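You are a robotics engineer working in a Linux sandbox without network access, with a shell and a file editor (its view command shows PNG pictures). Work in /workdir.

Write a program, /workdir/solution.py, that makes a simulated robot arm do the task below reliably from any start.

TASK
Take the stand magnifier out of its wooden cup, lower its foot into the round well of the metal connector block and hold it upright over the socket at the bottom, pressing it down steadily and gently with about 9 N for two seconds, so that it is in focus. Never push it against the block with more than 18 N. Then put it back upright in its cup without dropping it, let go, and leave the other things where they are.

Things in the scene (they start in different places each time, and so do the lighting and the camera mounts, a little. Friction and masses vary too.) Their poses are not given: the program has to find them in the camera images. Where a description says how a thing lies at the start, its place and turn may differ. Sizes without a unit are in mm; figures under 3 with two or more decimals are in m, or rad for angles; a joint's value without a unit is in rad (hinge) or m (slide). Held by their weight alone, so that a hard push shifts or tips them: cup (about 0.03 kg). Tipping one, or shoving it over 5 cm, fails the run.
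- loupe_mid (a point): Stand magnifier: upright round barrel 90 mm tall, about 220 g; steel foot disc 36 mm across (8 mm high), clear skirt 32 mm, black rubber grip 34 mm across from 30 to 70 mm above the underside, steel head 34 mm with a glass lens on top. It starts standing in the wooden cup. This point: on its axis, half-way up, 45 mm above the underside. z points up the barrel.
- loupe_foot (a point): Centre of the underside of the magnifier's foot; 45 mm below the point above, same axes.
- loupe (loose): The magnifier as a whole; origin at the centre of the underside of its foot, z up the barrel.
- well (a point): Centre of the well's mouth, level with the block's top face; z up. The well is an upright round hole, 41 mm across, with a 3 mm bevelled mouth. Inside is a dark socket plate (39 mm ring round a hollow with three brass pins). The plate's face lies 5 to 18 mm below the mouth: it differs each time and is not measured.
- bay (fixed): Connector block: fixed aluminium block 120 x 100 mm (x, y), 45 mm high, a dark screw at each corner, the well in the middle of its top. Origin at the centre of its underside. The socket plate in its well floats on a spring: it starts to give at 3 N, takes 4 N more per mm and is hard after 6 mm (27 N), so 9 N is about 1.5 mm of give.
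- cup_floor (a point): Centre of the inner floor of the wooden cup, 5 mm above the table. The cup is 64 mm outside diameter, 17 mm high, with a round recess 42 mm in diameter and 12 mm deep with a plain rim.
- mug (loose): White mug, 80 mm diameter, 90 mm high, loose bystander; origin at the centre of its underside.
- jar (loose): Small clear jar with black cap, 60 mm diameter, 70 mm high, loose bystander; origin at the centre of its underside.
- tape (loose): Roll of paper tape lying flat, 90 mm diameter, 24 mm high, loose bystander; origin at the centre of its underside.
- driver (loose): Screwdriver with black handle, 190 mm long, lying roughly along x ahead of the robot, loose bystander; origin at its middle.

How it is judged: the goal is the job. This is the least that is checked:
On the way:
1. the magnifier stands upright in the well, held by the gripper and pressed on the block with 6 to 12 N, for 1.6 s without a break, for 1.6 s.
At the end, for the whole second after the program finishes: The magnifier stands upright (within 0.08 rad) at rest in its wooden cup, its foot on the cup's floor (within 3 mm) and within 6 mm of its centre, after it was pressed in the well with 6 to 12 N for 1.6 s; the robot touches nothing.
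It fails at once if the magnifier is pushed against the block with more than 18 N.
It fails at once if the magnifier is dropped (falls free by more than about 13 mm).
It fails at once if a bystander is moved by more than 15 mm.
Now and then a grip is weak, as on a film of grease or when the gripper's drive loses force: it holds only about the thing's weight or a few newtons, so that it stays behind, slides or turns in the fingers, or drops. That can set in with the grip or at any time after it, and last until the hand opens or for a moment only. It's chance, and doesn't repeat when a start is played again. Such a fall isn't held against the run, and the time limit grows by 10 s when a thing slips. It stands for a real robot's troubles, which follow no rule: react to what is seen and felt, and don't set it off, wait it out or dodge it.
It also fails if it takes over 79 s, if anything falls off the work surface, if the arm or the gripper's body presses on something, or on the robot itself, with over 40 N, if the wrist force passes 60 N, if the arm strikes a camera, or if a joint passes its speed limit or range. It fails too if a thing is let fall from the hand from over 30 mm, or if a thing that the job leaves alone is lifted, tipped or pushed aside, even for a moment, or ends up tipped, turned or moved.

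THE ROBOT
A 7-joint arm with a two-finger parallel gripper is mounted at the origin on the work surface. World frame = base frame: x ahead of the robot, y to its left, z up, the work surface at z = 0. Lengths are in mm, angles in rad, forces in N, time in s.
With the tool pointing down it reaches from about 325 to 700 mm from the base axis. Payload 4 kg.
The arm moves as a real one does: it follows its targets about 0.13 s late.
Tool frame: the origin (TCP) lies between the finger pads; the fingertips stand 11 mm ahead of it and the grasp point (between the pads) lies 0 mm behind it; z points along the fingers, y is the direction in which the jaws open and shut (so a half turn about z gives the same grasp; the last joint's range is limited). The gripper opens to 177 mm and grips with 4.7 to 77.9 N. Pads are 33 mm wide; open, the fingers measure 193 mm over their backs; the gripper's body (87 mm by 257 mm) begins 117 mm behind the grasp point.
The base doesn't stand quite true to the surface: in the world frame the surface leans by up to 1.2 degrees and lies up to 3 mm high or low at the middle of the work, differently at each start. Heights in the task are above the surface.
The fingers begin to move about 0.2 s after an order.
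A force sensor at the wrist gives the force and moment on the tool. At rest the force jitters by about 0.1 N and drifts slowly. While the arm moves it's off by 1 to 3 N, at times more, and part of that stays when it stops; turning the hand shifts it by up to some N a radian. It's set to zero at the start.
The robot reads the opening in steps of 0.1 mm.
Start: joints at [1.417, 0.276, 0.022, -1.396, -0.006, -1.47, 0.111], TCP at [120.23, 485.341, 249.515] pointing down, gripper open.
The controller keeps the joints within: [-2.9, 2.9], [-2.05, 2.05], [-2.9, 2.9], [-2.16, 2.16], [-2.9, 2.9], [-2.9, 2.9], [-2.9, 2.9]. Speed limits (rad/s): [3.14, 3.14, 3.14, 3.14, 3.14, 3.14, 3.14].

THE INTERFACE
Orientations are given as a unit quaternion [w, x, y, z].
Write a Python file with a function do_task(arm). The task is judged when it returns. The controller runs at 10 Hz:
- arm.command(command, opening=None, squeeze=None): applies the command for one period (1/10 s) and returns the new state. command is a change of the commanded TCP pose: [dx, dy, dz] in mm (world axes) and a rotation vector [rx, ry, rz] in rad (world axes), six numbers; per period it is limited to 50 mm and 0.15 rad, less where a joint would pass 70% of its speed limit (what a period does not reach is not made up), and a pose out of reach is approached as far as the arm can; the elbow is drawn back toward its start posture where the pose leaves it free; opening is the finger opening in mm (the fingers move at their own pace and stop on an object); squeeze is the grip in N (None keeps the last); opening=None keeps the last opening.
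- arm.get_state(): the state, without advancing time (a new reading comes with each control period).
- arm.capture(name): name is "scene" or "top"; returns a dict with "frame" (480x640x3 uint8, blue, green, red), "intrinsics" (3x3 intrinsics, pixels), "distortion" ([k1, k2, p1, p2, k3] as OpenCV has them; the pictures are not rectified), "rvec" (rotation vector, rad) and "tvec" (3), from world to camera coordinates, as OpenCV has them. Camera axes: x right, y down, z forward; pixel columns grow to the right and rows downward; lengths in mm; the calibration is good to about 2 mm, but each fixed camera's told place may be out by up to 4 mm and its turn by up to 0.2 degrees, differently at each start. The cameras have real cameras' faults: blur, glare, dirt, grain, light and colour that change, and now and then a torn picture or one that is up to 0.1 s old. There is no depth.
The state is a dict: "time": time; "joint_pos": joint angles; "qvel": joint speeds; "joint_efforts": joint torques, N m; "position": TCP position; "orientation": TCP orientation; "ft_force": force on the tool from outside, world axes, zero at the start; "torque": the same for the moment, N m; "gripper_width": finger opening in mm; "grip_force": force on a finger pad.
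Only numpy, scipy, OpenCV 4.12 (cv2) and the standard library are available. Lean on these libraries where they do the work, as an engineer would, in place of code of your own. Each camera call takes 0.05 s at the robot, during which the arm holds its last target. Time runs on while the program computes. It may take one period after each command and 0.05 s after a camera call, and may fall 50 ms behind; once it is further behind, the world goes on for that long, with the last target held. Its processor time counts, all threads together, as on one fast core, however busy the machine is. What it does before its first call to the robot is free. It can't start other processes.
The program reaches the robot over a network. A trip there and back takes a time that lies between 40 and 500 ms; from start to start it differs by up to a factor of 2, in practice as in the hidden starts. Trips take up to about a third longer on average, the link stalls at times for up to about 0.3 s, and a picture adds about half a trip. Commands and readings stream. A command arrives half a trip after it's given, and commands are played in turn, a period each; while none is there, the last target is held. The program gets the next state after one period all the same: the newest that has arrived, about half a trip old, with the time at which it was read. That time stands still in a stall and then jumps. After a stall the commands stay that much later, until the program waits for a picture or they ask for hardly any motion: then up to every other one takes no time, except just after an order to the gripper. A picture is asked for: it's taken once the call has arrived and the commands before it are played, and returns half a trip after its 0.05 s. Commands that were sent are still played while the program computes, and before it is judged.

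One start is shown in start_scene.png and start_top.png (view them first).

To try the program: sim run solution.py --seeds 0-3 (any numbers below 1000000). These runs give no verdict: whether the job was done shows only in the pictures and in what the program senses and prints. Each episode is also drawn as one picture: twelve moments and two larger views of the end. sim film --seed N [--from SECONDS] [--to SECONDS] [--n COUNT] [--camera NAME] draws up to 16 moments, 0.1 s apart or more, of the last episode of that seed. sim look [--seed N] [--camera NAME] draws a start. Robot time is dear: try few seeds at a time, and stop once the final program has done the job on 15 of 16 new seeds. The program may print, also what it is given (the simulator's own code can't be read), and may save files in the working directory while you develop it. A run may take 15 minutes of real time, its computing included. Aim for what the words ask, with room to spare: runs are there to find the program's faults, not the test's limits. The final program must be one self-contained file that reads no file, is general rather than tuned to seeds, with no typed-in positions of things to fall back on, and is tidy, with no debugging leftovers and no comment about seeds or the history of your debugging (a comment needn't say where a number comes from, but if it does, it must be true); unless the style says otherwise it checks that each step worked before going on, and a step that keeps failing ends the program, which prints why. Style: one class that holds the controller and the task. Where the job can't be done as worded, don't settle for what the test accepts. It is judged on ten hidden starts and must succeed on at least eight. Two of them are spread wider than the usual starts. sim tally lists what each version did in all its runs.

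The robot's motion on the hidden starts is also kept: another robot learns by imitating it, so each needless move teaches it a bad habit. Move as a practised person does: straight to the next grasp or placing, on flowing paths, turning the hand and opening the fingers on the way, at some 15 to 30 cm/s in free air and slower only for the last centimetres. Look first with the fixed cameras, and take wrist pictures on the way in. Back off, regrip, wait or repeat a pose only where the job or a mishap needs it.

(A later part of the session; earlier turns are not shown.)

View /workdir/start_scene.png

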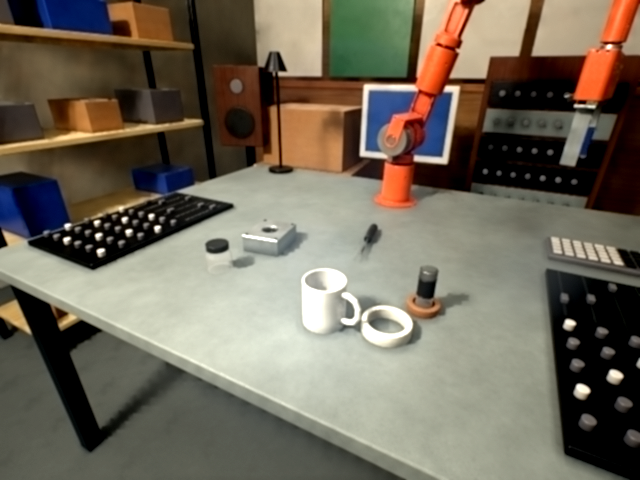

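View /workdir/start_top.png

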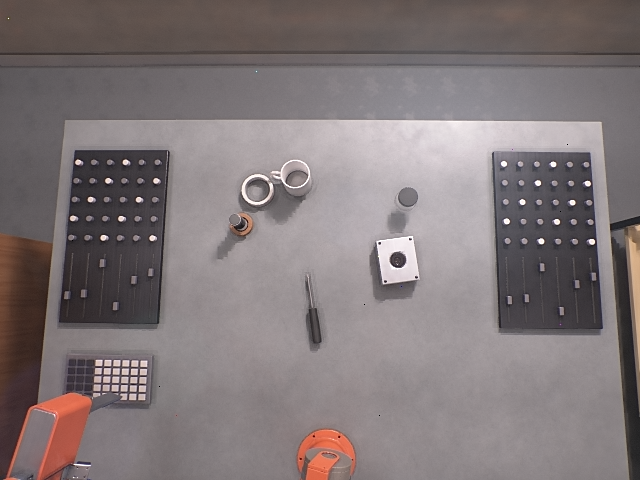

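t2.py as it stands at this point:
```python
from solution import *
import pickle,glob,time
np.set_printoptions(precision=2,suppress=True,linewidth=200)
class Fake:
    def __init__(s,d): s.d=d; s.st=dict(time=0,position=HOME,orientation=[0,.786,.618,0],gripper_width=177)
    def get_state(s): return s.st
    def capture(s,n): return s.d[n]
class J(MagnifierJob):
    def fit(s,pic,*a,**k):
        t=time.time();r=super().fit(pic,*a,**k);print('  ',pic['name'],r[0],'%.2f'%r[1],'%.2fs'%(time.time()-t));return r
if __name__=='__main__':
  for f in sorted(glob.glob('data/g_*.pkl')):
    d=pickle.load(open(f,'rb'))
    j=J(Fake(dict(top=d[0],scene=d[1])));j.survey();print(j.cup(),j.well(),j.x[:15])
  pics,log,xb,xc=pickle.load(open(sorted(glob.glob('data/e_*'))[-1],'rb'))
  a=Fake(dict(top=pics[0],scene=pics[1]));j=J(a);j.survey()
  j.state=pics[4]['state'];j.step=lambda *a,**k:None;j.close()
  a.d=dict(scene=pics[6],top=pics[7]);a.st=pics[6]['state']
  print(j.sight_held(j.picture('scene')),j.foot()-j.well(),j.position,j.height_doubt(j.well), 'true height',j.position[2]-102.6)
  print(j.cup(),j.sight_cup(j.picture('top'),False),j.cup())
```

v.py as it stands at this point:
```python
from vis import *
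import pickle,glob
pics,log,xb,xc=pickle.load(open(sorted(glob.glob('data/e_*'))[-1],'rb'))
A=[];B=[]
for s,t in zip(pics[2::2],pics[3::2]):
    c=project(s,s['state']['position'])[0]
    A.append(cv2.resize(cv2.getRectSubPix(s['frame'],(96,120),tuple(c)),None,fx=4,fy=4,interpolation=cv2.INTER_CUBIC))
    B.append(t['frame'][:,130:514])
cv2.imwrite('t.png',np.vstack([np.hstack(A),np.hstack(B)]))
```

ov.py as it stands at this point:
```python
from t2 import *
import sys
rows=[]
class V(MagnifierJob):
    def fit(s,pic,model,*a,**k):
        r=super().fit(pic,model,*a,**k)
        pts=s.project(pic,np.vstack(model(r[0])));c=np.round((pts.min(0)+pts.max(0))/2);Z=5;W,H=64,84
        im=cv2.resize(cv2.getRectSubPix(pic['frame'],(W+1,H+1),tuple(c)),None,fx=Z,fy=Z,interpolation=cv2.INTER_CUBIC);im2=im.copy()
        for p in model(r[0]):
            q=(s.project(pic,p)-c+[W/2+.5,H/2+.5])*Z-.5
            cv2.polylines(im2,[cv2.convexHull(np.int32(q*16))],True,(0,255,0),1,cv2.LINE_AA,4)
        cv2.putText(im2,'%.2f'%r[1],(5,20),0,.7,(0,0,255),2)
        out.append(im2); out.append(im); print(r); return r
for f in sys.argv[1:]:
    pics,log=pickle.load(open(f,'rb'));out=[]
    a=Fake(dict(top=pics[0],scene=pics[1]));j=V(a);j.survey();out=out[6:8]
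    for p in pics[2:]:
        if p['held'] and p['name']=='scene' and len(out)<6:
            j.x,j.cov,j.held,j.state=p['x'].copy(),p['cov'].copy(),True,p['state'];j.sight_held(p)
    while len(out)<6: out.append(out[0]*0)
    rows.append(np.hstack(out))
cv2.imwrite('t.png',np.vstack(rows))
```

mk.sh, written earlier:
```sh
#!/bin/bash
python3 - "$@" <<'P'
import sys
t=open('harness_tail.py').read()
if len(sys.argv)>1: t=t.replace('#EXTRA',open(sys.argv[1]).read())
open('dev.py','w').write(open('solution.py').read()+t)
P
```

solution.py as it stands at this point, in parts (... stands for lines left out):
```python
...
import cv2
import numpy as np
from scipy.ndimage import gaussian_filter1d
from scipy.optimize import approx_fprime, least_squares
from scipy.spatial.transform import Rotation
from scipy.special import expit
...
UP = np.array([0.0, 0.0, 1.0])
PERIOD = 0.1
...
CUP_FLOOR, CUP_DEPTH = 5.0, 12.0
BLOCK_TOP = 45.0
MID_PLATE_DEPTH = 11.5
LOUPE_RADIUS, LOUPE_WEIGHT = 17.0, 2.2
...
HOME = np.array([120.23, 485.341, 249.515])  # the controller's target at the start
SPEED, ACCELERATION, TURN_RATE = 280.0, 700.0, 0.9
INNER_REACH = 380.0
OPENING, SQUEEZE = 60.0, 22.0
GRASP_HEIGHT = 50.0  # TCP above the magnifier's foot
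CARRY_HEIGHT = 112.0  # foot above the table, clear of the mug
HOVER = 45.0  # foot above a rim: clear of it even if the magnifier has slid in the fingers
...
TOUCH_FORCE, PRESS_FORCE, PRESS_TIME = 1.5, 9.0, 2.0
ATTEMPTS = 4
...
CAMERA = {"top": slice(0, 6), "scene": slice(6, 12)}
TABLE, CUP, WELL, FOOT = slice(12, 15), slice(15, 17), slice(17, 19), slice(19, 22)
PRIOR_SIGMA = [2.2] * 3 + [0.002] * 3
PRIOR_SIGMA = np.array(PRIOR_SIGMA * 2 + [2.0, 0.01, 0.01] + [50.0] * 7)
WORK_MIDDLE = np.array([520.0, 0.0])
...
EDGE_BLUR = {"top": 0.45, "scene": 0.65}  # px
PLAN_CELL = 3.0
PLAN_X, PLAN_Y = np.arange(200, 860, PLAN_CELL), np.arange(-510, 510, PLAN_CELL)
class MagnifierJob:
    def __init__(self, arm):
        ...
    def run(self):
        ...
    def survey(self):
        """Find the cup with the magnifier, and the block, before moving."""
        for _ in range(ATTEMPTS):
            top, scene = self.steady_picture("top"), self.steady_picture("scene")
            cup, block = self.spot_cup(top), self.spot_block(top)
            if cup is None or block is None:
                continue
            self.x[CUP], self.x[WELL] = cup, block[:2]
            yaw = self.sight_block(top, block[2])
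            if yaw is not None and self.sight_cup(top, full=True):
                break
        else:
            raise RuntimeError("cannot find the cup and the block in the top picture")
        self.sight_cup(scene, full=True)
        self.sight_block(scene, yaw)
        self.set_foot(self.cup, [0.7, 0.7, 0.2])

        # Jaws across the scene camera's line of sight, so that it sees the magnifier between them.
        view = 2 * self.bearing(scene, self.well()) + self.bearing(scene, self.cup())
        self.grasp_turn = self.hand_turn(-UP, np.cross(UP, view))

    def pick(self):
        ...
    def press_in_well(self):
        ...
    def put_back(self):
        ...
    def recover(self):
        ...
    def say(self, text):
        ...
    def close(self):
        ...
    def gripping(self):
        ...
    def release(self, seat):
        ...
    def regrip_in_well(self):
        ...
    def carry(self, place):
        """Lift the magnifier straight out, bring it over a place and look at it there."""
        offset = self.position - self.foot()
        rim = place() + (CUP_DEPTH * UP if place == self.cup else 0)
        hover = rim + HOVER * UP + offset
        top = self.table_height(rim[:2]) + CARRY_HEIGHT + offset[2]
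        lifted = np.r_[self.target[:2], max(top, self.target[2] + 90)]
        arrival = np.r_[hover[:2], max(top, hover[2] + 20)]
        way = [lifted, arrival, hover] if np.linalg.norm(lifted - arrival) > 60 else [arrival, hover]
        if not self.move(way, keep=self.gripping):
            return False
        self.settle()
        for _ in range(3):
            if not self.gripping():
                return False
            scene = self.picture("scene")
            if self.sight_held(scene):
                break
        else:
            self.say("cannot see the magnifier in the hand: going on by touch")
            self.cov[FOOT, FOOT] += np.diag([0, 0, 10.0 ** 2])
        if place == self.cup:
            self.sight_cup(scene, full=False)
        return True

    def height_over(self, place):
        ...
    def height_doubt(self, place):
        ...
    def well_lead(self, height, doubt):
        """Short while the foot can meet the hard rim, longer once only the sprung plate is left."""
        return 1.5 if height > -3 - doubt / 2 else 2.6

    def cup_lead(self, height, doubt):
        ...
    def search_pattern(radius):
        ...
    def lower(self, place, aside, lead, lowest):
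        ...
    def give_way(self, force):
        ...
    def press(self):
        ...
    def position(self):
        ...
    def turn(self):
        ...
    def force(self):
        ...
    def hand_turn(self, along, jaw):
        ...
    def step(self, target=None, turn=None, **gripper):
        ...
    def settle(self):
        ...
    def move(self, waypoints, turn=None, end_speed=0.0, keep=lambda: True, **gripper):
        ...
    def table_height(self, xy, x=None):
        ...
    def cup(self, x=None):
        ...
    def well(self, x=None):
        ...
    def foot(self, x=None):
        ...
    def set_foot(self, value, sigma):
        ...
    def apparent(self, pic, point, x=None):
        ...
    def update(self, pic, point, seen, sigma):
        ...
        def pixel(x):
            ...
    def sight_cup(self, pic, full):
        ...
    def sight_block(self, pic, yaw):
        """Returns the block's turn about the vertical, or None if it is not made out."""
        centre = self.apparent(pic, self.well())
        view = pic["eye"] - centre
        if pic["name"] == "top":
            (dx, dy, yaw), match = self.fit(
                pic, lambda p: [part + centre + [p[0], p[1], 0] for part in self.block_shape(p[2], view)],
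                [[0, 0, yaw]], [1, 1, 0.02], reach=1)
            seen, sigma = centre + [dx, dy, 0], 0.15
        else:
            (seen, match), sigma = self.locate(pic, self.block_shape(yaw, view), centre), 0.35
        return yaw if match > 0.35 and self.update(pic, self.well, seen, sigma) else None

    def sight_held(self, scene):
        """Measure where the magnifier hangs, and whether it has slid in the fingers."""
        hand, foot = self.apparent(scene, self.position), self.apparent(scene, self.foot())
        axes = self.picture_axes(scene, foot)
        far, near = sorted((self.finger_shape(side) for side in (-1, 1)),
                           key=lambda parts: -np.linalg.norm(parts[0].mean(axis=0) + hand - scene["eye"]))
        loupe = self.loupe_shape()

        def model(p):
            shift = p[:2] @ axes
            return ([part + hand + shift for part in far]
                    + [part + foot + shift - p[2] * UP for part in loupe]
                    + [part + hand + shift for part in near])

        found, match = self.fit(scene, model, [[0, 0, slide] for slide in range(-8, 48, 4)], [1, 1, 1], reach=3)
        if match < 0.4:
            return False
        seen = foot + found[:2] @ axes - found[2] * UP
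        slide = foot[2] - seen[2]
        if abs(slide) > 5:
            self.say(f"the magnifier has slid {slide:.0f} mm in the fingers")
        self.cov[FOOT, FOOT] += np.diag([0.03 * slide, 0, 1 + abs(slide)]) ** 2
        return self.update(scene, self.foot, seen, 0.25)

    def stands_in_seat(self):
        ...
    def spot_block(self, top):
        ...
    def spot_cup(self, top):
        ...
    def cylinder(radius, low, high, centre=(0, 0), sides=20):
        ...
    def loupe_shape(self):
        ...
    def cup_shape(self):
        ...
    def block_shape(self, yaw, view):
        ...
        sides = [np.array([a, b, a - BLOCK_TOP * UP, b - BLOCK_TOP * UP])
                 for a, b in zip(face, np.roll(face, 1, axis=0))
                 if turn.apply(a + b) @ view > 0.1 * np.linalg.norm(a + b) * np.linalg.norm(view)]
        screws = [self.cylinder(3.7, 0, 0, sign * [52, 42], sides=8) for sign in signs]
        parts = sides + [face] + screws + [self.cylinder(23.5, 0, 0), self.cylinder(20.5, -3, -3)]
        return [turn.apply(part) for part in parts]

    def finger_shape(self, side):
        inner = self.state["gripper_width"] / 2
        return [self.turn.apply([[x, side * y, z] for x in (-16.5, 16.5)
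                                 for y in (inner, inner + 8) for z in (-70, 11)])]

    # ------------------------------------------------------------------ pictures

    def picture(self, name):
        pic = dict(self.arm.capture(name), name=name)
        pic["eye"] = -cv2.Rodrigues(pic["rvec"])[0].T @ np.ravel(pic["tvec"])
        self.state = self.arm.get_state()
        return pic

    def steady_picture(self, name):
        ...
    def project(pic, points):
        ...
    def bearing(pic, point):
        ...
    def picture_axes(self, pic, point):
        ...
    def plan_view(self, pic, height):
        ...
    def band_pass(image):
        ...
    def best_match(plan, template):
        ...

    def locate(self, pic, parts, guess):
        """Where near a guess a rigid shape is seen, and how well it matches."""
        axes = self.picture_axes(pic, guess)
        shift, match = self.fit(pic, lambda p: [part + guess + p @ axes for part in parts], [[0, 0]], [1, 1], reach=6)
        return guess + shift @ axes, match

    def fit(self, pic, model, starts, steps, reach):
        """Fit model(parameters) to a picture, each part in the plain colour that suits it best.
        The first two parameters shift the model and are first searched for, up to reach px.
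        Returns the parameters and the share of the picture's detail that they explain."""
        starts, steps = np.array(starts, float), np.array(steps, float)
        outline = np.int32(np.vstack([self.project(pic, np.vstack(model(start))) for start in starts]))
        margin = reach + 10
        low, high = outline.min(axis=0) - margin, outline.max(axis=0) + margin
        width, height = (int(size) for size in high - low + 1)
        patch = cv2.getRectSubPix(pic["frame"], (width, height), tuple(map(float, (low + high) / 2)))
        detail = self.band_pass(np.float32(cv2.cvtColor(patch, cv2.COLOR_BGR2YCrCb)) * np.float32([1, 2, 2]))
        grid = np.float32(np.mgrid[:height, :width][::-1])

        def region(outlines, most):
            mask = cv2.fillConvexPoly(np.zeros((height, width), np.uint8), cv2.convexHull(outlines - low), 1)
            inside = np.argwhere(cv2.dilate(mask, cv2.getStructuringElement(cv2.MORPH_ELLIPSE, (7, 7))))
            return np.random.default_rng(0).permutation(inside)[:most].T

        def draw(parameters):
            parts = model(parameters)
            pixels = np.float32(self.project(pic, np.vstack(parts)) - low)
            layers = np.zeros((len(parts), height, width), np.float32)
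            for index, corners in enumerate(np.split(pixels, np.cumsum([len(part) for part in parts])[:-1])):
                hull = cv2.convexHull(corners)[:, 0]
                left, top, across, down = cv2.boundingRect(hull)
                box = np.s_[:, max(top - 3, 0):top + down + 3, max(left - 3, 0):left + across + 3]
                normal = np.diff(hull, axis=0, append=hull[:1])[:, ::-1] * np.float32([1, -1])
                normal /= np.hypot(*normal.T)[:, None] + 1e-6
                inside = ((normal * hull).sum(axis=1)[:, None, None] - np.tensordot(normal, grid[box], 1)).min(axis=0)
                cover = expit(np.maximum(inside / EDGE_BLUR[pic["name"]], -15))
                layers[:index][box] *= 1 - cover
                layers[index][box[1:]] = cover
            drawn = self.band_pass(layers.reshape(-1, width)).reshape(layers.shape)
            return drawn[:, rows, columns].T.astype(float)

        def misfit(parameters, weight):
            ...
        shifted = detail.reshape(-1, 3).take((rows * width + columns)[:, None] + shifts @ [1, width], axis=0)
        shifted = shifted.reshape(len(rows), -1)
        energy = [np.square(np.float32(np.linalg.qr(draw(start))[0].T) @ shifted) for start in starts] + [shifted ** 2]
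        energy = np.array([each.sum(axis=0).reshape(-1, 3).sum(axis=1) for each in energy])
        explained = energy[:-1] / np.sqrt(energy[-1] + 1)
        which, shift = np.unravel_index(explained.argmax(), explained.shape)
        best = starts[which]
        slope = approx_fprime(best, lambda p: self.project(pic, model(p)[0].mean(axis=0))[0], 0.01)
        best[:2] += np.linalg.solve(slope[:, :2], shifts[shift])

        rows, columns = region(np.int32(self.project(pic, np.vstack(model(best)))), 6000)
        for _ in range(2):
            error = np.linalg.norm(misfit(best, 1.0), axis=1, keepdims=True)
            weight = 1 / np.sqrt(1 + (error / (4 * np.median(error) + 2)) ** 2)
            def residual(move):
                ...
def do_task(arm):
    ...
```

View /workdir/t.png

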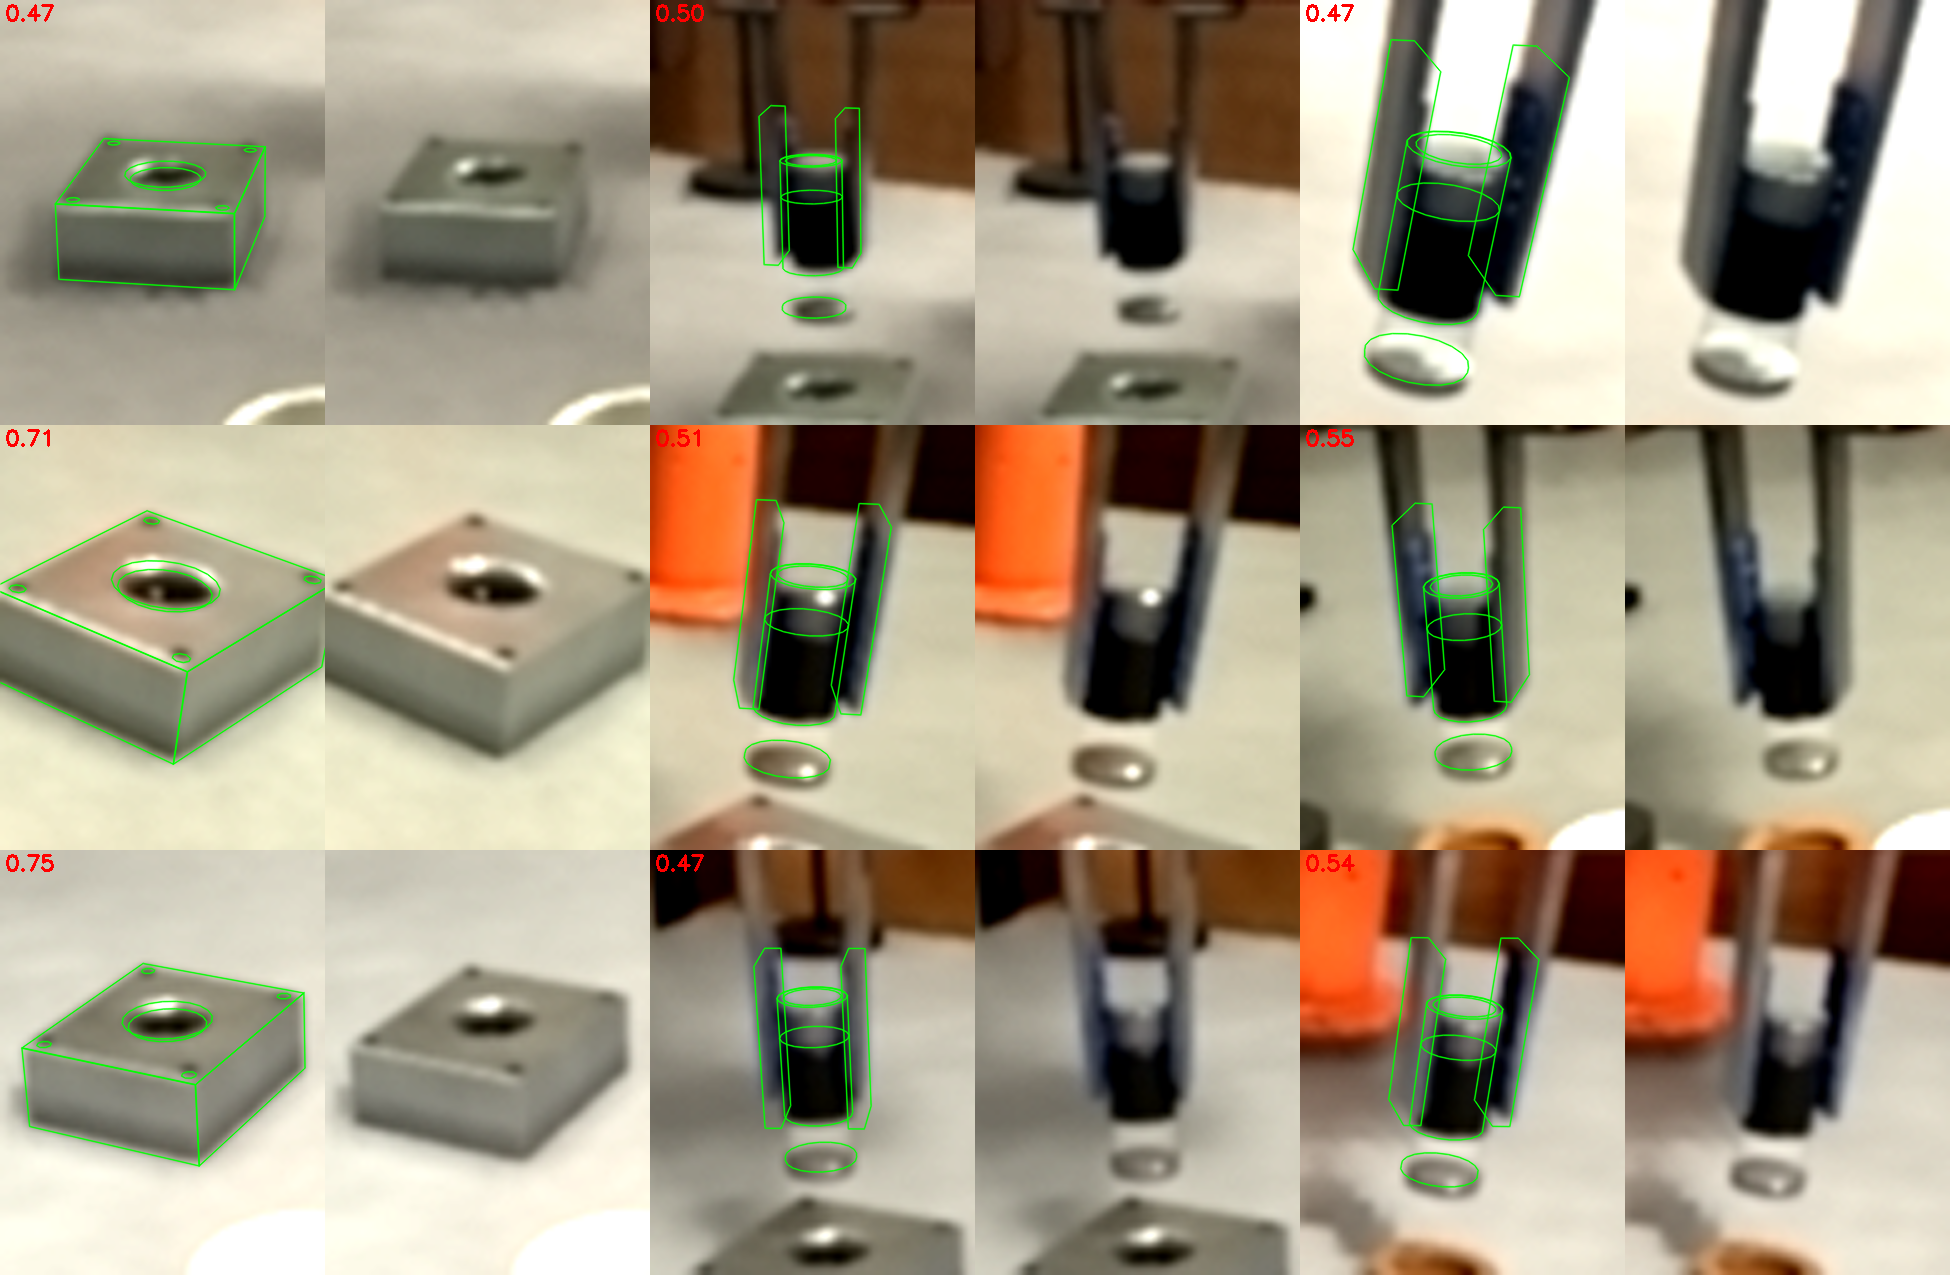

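```bash
cd /workdir; cat > v.py <<'E'
from t2 import *
P=[pickle.load(open(glob.glob('data/e_*')[0],'rb'))[0][k] for k in (6,10)]+[[p for p in pickle.load(open('data/r_597_284.pkl','rb'))[0] if 'state' in p][k] for k in (-2,-1)]
out=[]
for p in P:
    s=p['state'];R=Rotation.from_quat(s['orientation'],scalar_first=True)
    # rectify on the plane through the TCP facing along tool x
    y,z=np.meshgrid(np.arange(-60,60,.25),np.arange(-140,60,.25))
    W=s['position']+R.apply(np.c_[0*y.ravel(),y.ravel(),z.ravel()])
    m=MagnifierJob.project(p,W).reshape(*y.shape,2).astype('f4')
    im=cv2.remap(p['frame'],m,None,cv2.INTER_CUBIC)
    im=(255*(im/255.)**.7).astype('u1')
    im[::40,::40]=(0,0,255);im[1::40,::40]=(0,0,255);im[::40,1::40]=(0,0,255);im[560,::4]=(0,255,0);im[::4,240]=(0,255,0)
    out.append(im)
cv2.imwrite('t.png',np.hstack(out))
E
python3 v.py
```

View /workdir/t.png

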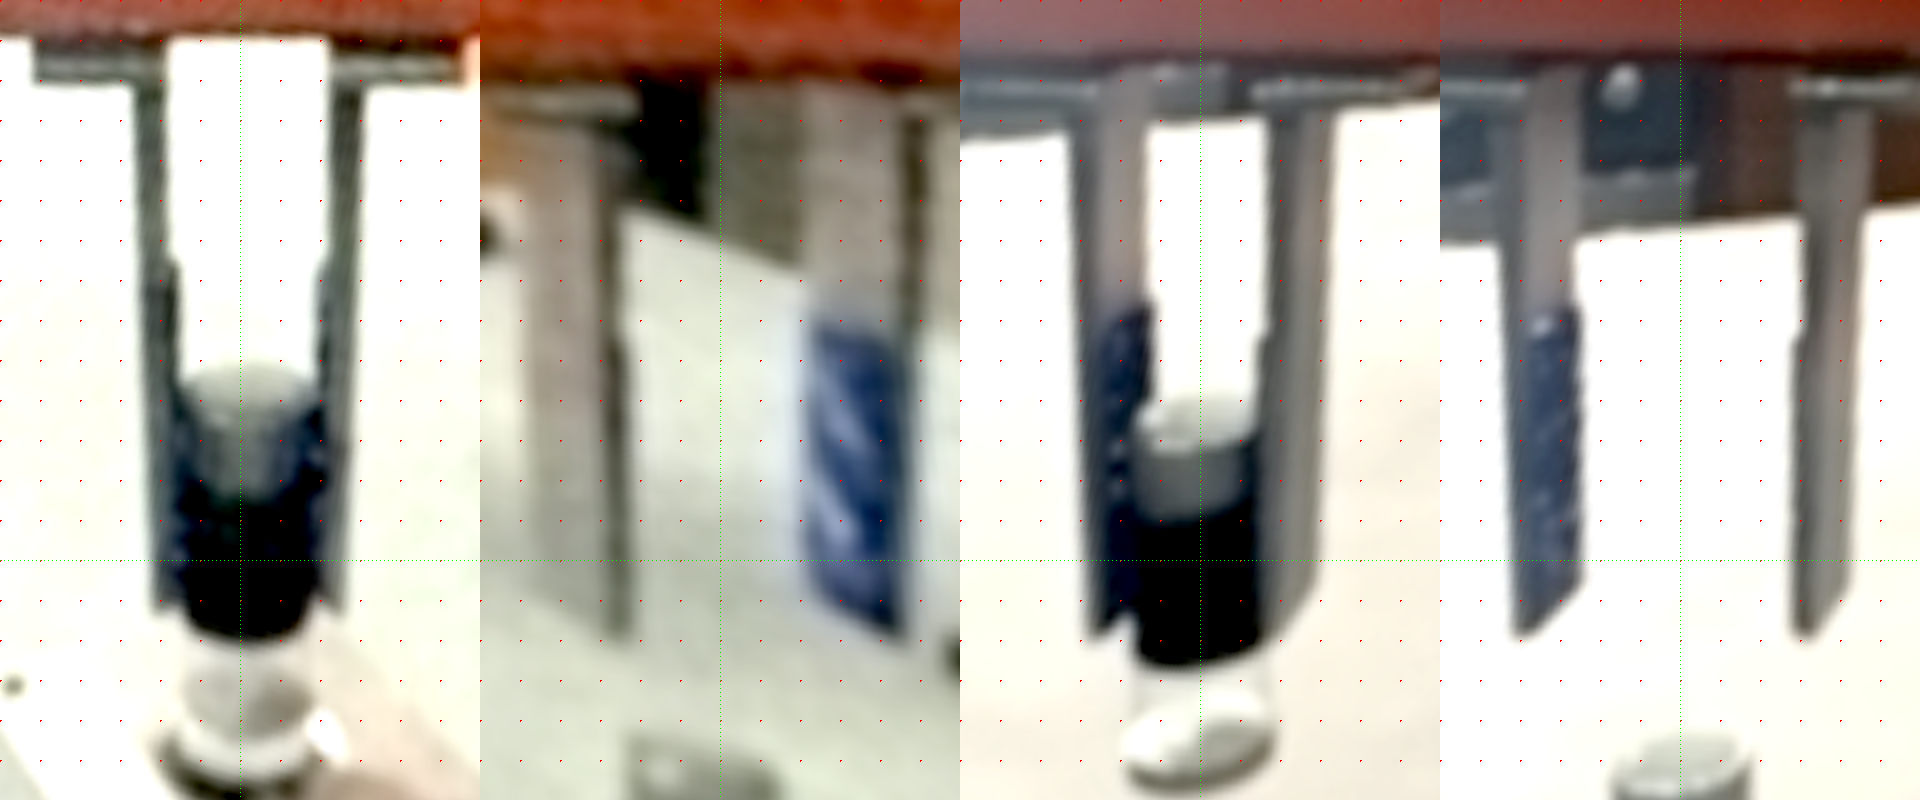

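```bash
cd /workdir; python3 - <<'E'
s=open('solution.py').read()
s=s.replace("""        view = 2 * self.bearing(scene, self.well()) + self.bearing(scene, self.cup())
        self.grasp_turn = self.hand_turn(-UP, np.cross(UP, view))
""","""        self.grasp_turn = self.hand_turn(-UP, np.cross(UP, self.bearing(scene, self.well())))
        self.backdrop = scene
""")
a=s.index("    def finger_shape");b=s.index("    # ------------------------------------------------------------------ pictures")
s=s[:a]+'''    def finger_shape(self, side):
        """The tapered finger and its pad."""
        finger = ((2.5, 11), (7, 11), (2.5, -115), (11.5, -115))
        pad = ((0, 11), (2.5, 11), (0, -62), (2.5, -62))
        inner = self.state["gripper_width"] / 2
        return [self.turn.apply([[x, side * (inner + y), z] for x in (-16.5, 16.5) for y, z in section])
                for section in (finger, pad)]

'''+s[b:]
s=s.replace("for part in near])","for part in near[::-1]])")
s=s.replace("""[1, 1, 1], reach=3)""","""[1, 1, 1], reach=3,
                                backdrop=self.backdrop)""")
s=s.replace("""        return self.update(scene, self.foot, seen, 0.25)""","""        edge_on = abs(self.turn.apply([0, 1, 0]) @ self.bearing(scene, foot)) < 0.1
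        return self.update(scene, self.foot, seen, [0.2 if edge_on else 2.0, 0.3])""")
s=s.replace("def fit(self, pic, model, starts, steps, reach):","def fit(self, pic, model, starts, steps, reach, backdrop=None):")
s=s.replace("""        patch = cv2.getRectSubPix(pic["frame"], (width, height), tuple(map(float, (low + high) / 2)))
        detail = self.band_pass(np.float32(cv2.cvtColor(patch, cv2.COLOR_BGR2YCrCb)) * np.float32([1, 2, 2]))
""","""
        def patch(source):
            cut = cv2.getRectSubPix(source["frame"], (width, height), tuple(map(float, (low + high) / 2)))
            return (cv2.cvtColor(cut, cv2.COLOR_BGR2YCrCb) - np.float32([0, 128, 128])) * np.float32([1, 2, 2])

        detail = self.band_pass(patch(pic))
        behind = np.zeros((0, height, width), np.float32) if backdrop is None else patch(backdrop).transpose(2, 0, 1) / 100
""")
s=s.replace("""            layers = np.zeros((len(parts), height, width), np.float32)
            for index, corners in enumerate(np.split(pixels, np.cumsum([len(part) for part in parts])[:-1])):
""","""            layers = np.concatenate([behind, np.zeros((len(parts), height, width), np.float32)])
            for index, corners in enumerate(np.split(pixels, np.cumsum([len(part) for part in parts])[:-1]), len(behind)):
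""")
s=s.replace("self.project(pic, model(p)[0].mean(axis=0))[0]","self.project(pic, model(p)[0].mean(axis=0))[0]")
s=s.replace("self.locate(pic, self.block_shape(yaw, view), centre), 0.35","self.locate(pic, self.block_shape(yaw, view), centre), [0.6, 0.4]")
s=s.replace("return 1.5 if height > -3","return 1.25 if height > -3")
s=s.replace("""        if place == self.cup:
            self.sight_cup(scene, full=False)
""","""        self.backdrop = scene
""")
open('solution.py','w').write(s)
E
python3 ov.py data/r_597_284.pkl data/r_627_-127.pkl data/r_398_190.pkl 2>&1 | tail -20
cat > probe.py <<'E'
BEVEL=True
class Probe(Rec):
    def wait(s,n):
        for _ in range(n): s.step()
    def press_in_well(s):
        r=super().press_in_well()
        if not r: return r
        h=s.height_over(s.well)
        s.step(s.target+UP*3.5); s.wait(6); c=s.target.copy(); res=[]
        for ax in (0,1):
            w=[]
            for sg in (1,-1):
                d=np.eye(3)[ax]*sg; f0=s.state['ft_force'].copy(); hist=[]
                for i in range(30):
                    s.step(s.target+d*.35); f=-(s.state['ft_force']-f0)@d; hist.append(f)
                    if f>1.3: break
                w.append(s.position[ax]); s.step(c.copy()); s.wait(4)
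            c[ax]=np.mean(w); res.append(w[0]-w[1]); s.step(c.copy()); s.wait(3)
        off=s.foot()-s.position
        print('   TRUE centre err',(c+off-s.well())[:2],'gap',np.array(res),'depth %.1f'%h)
        s.pics[0]['true_tcp']=c.copy()
        if BEVEL:
            top=s.well()[2]-off[2]
            for e in (3.5,4.7,7):
                s.move([np.r_[c[:2],top+3]]); s.move([np.r_[c[0],c[1]+e,top+2]]); s.wait(5); f0=s.state['ft_force'].copy()
                for i in range(30):
                    s.step(s.target-UP*.25); f=s.state['ft_force']-f0
                    if np.linalg.norm(f)>.9: print('     e',e,s.position-np.r_[c[:2],top],f)
                    if np.linalg.norm(f)>4: break
                s.step(s.target+UP*3)
        return r
Job=Probe
E
./mk.sh probe.py; sim run dev.py --seeds 1
```

View /workdir/t.png

```text
(array([-0.58,  0.56,  0.36]), np.float64(0.8559227103962255))
(array([2.33, 2.1 ]), np.float64(0.746836608937964))
(array([-6.43, -6.18]), np.float64(0.6543859061584769))
(array([ 1.48, -0.36]), np.float64(0.46938589696926447))
(array([1.64, 1.4 , 2.4 ]), np.float64(0.7573307613561626))
(array([ 3.03,  2.23, -1.17]), np.float64(0.6685326682637718))
(array([-0.06, -0.01, -0.33]), np.float64(0.7826439045726392))
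(array([ 1.17, -0.8 ]), np.float64(0.7555693374159427))
(array([ 4.21, -3.25]), np.float64(0.7044141135826689))
(array([-2.67,  3.08]), np.float64(0.7128755280261709))
(array([-0.5 ,  1.73,  1.26]), np.float64(0.6287263867318531))
(array([1.55, 1.32, 1.65]), np.float64(0.620417992189061))
(array([1.3 , 0.48, 0.06]), np.float64(0.7575603064137573))
(array([-2.22, -0.23]), np.float64(0.6948919603748003))
(array([ 3.35, -5.57]), np.float64(0.7728479370919105))
(array([ 0.41, -2.52]), np.float64(0.7487520556038997))
(array([-0.34,  6.79,  6.53]), np.float64(0.7471875974280955))
(array([-1.93,  5.34,  5.07]), np.float64(0.4516262322024758))
seed 1: ran (42.23 s, 0.42 s of it while the program computed)
  peaks (forces smoothed over 0.04 s; joint_speed as a share of its limit): {'wrist_N': 8.19, 'joint_speed': 0.22}
  printed:
       fit 0.3 top [-0.58  0.56  0.36] 0.86
       fit 0.3 top [2.33 2.1 ] 0.75
       fit 0.3 scene [-6.44 -6.19] 0.66
       fit 0.3 scene [ 1.49 -0.38] 0.47
       fit 7.8 scene [2.03 2.35 3.21] 0.78
       touch 12.0 well True [ 0.24 -0.1  -7.38] [-0.06  0.13  3.93] doubt 5.2
       fit 13.4 top [-3.81  1.69] 0.68
     17.0 s: pressed with 9.1 N for 2.1 s
       TRUE centre err [ 0.67 -1.99] gap [5.01 5.52] depth -9.0
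         e 3.5 [0.29 3.54 0.4 ] [-0.47 -0.1   2.58]
         e 3.5 [0.33 3.5  0.29] [-0.99  0.4   5.53]
         e 4.7 [0.25 4.48 0.45] [-0.61  0.3   2.24]
         e 4.7 [0.3  4.44 0.35] [-1.35  0.26  6.96]
         e 7 [0.38 7.1  0.42] [-0.38  0.46  5.08]
       fit 36.2 scene [-0.49  2.08  1.  ] 0.67
       touch 39.0 cup True [0.13 0.08 0.92] [-0.61 -0.02  1.91] doubt 3.9
       fit 40.9 scene [ 0.62 -0.55] 0.76
     40.9 s: done
    data/r_594_283.pkl [594.47 283.84   1.87] [ 392.82 -196.53   45.64]
seed 1 drawn, picture: /workdir/pics/film_9_1.png
1 run
```

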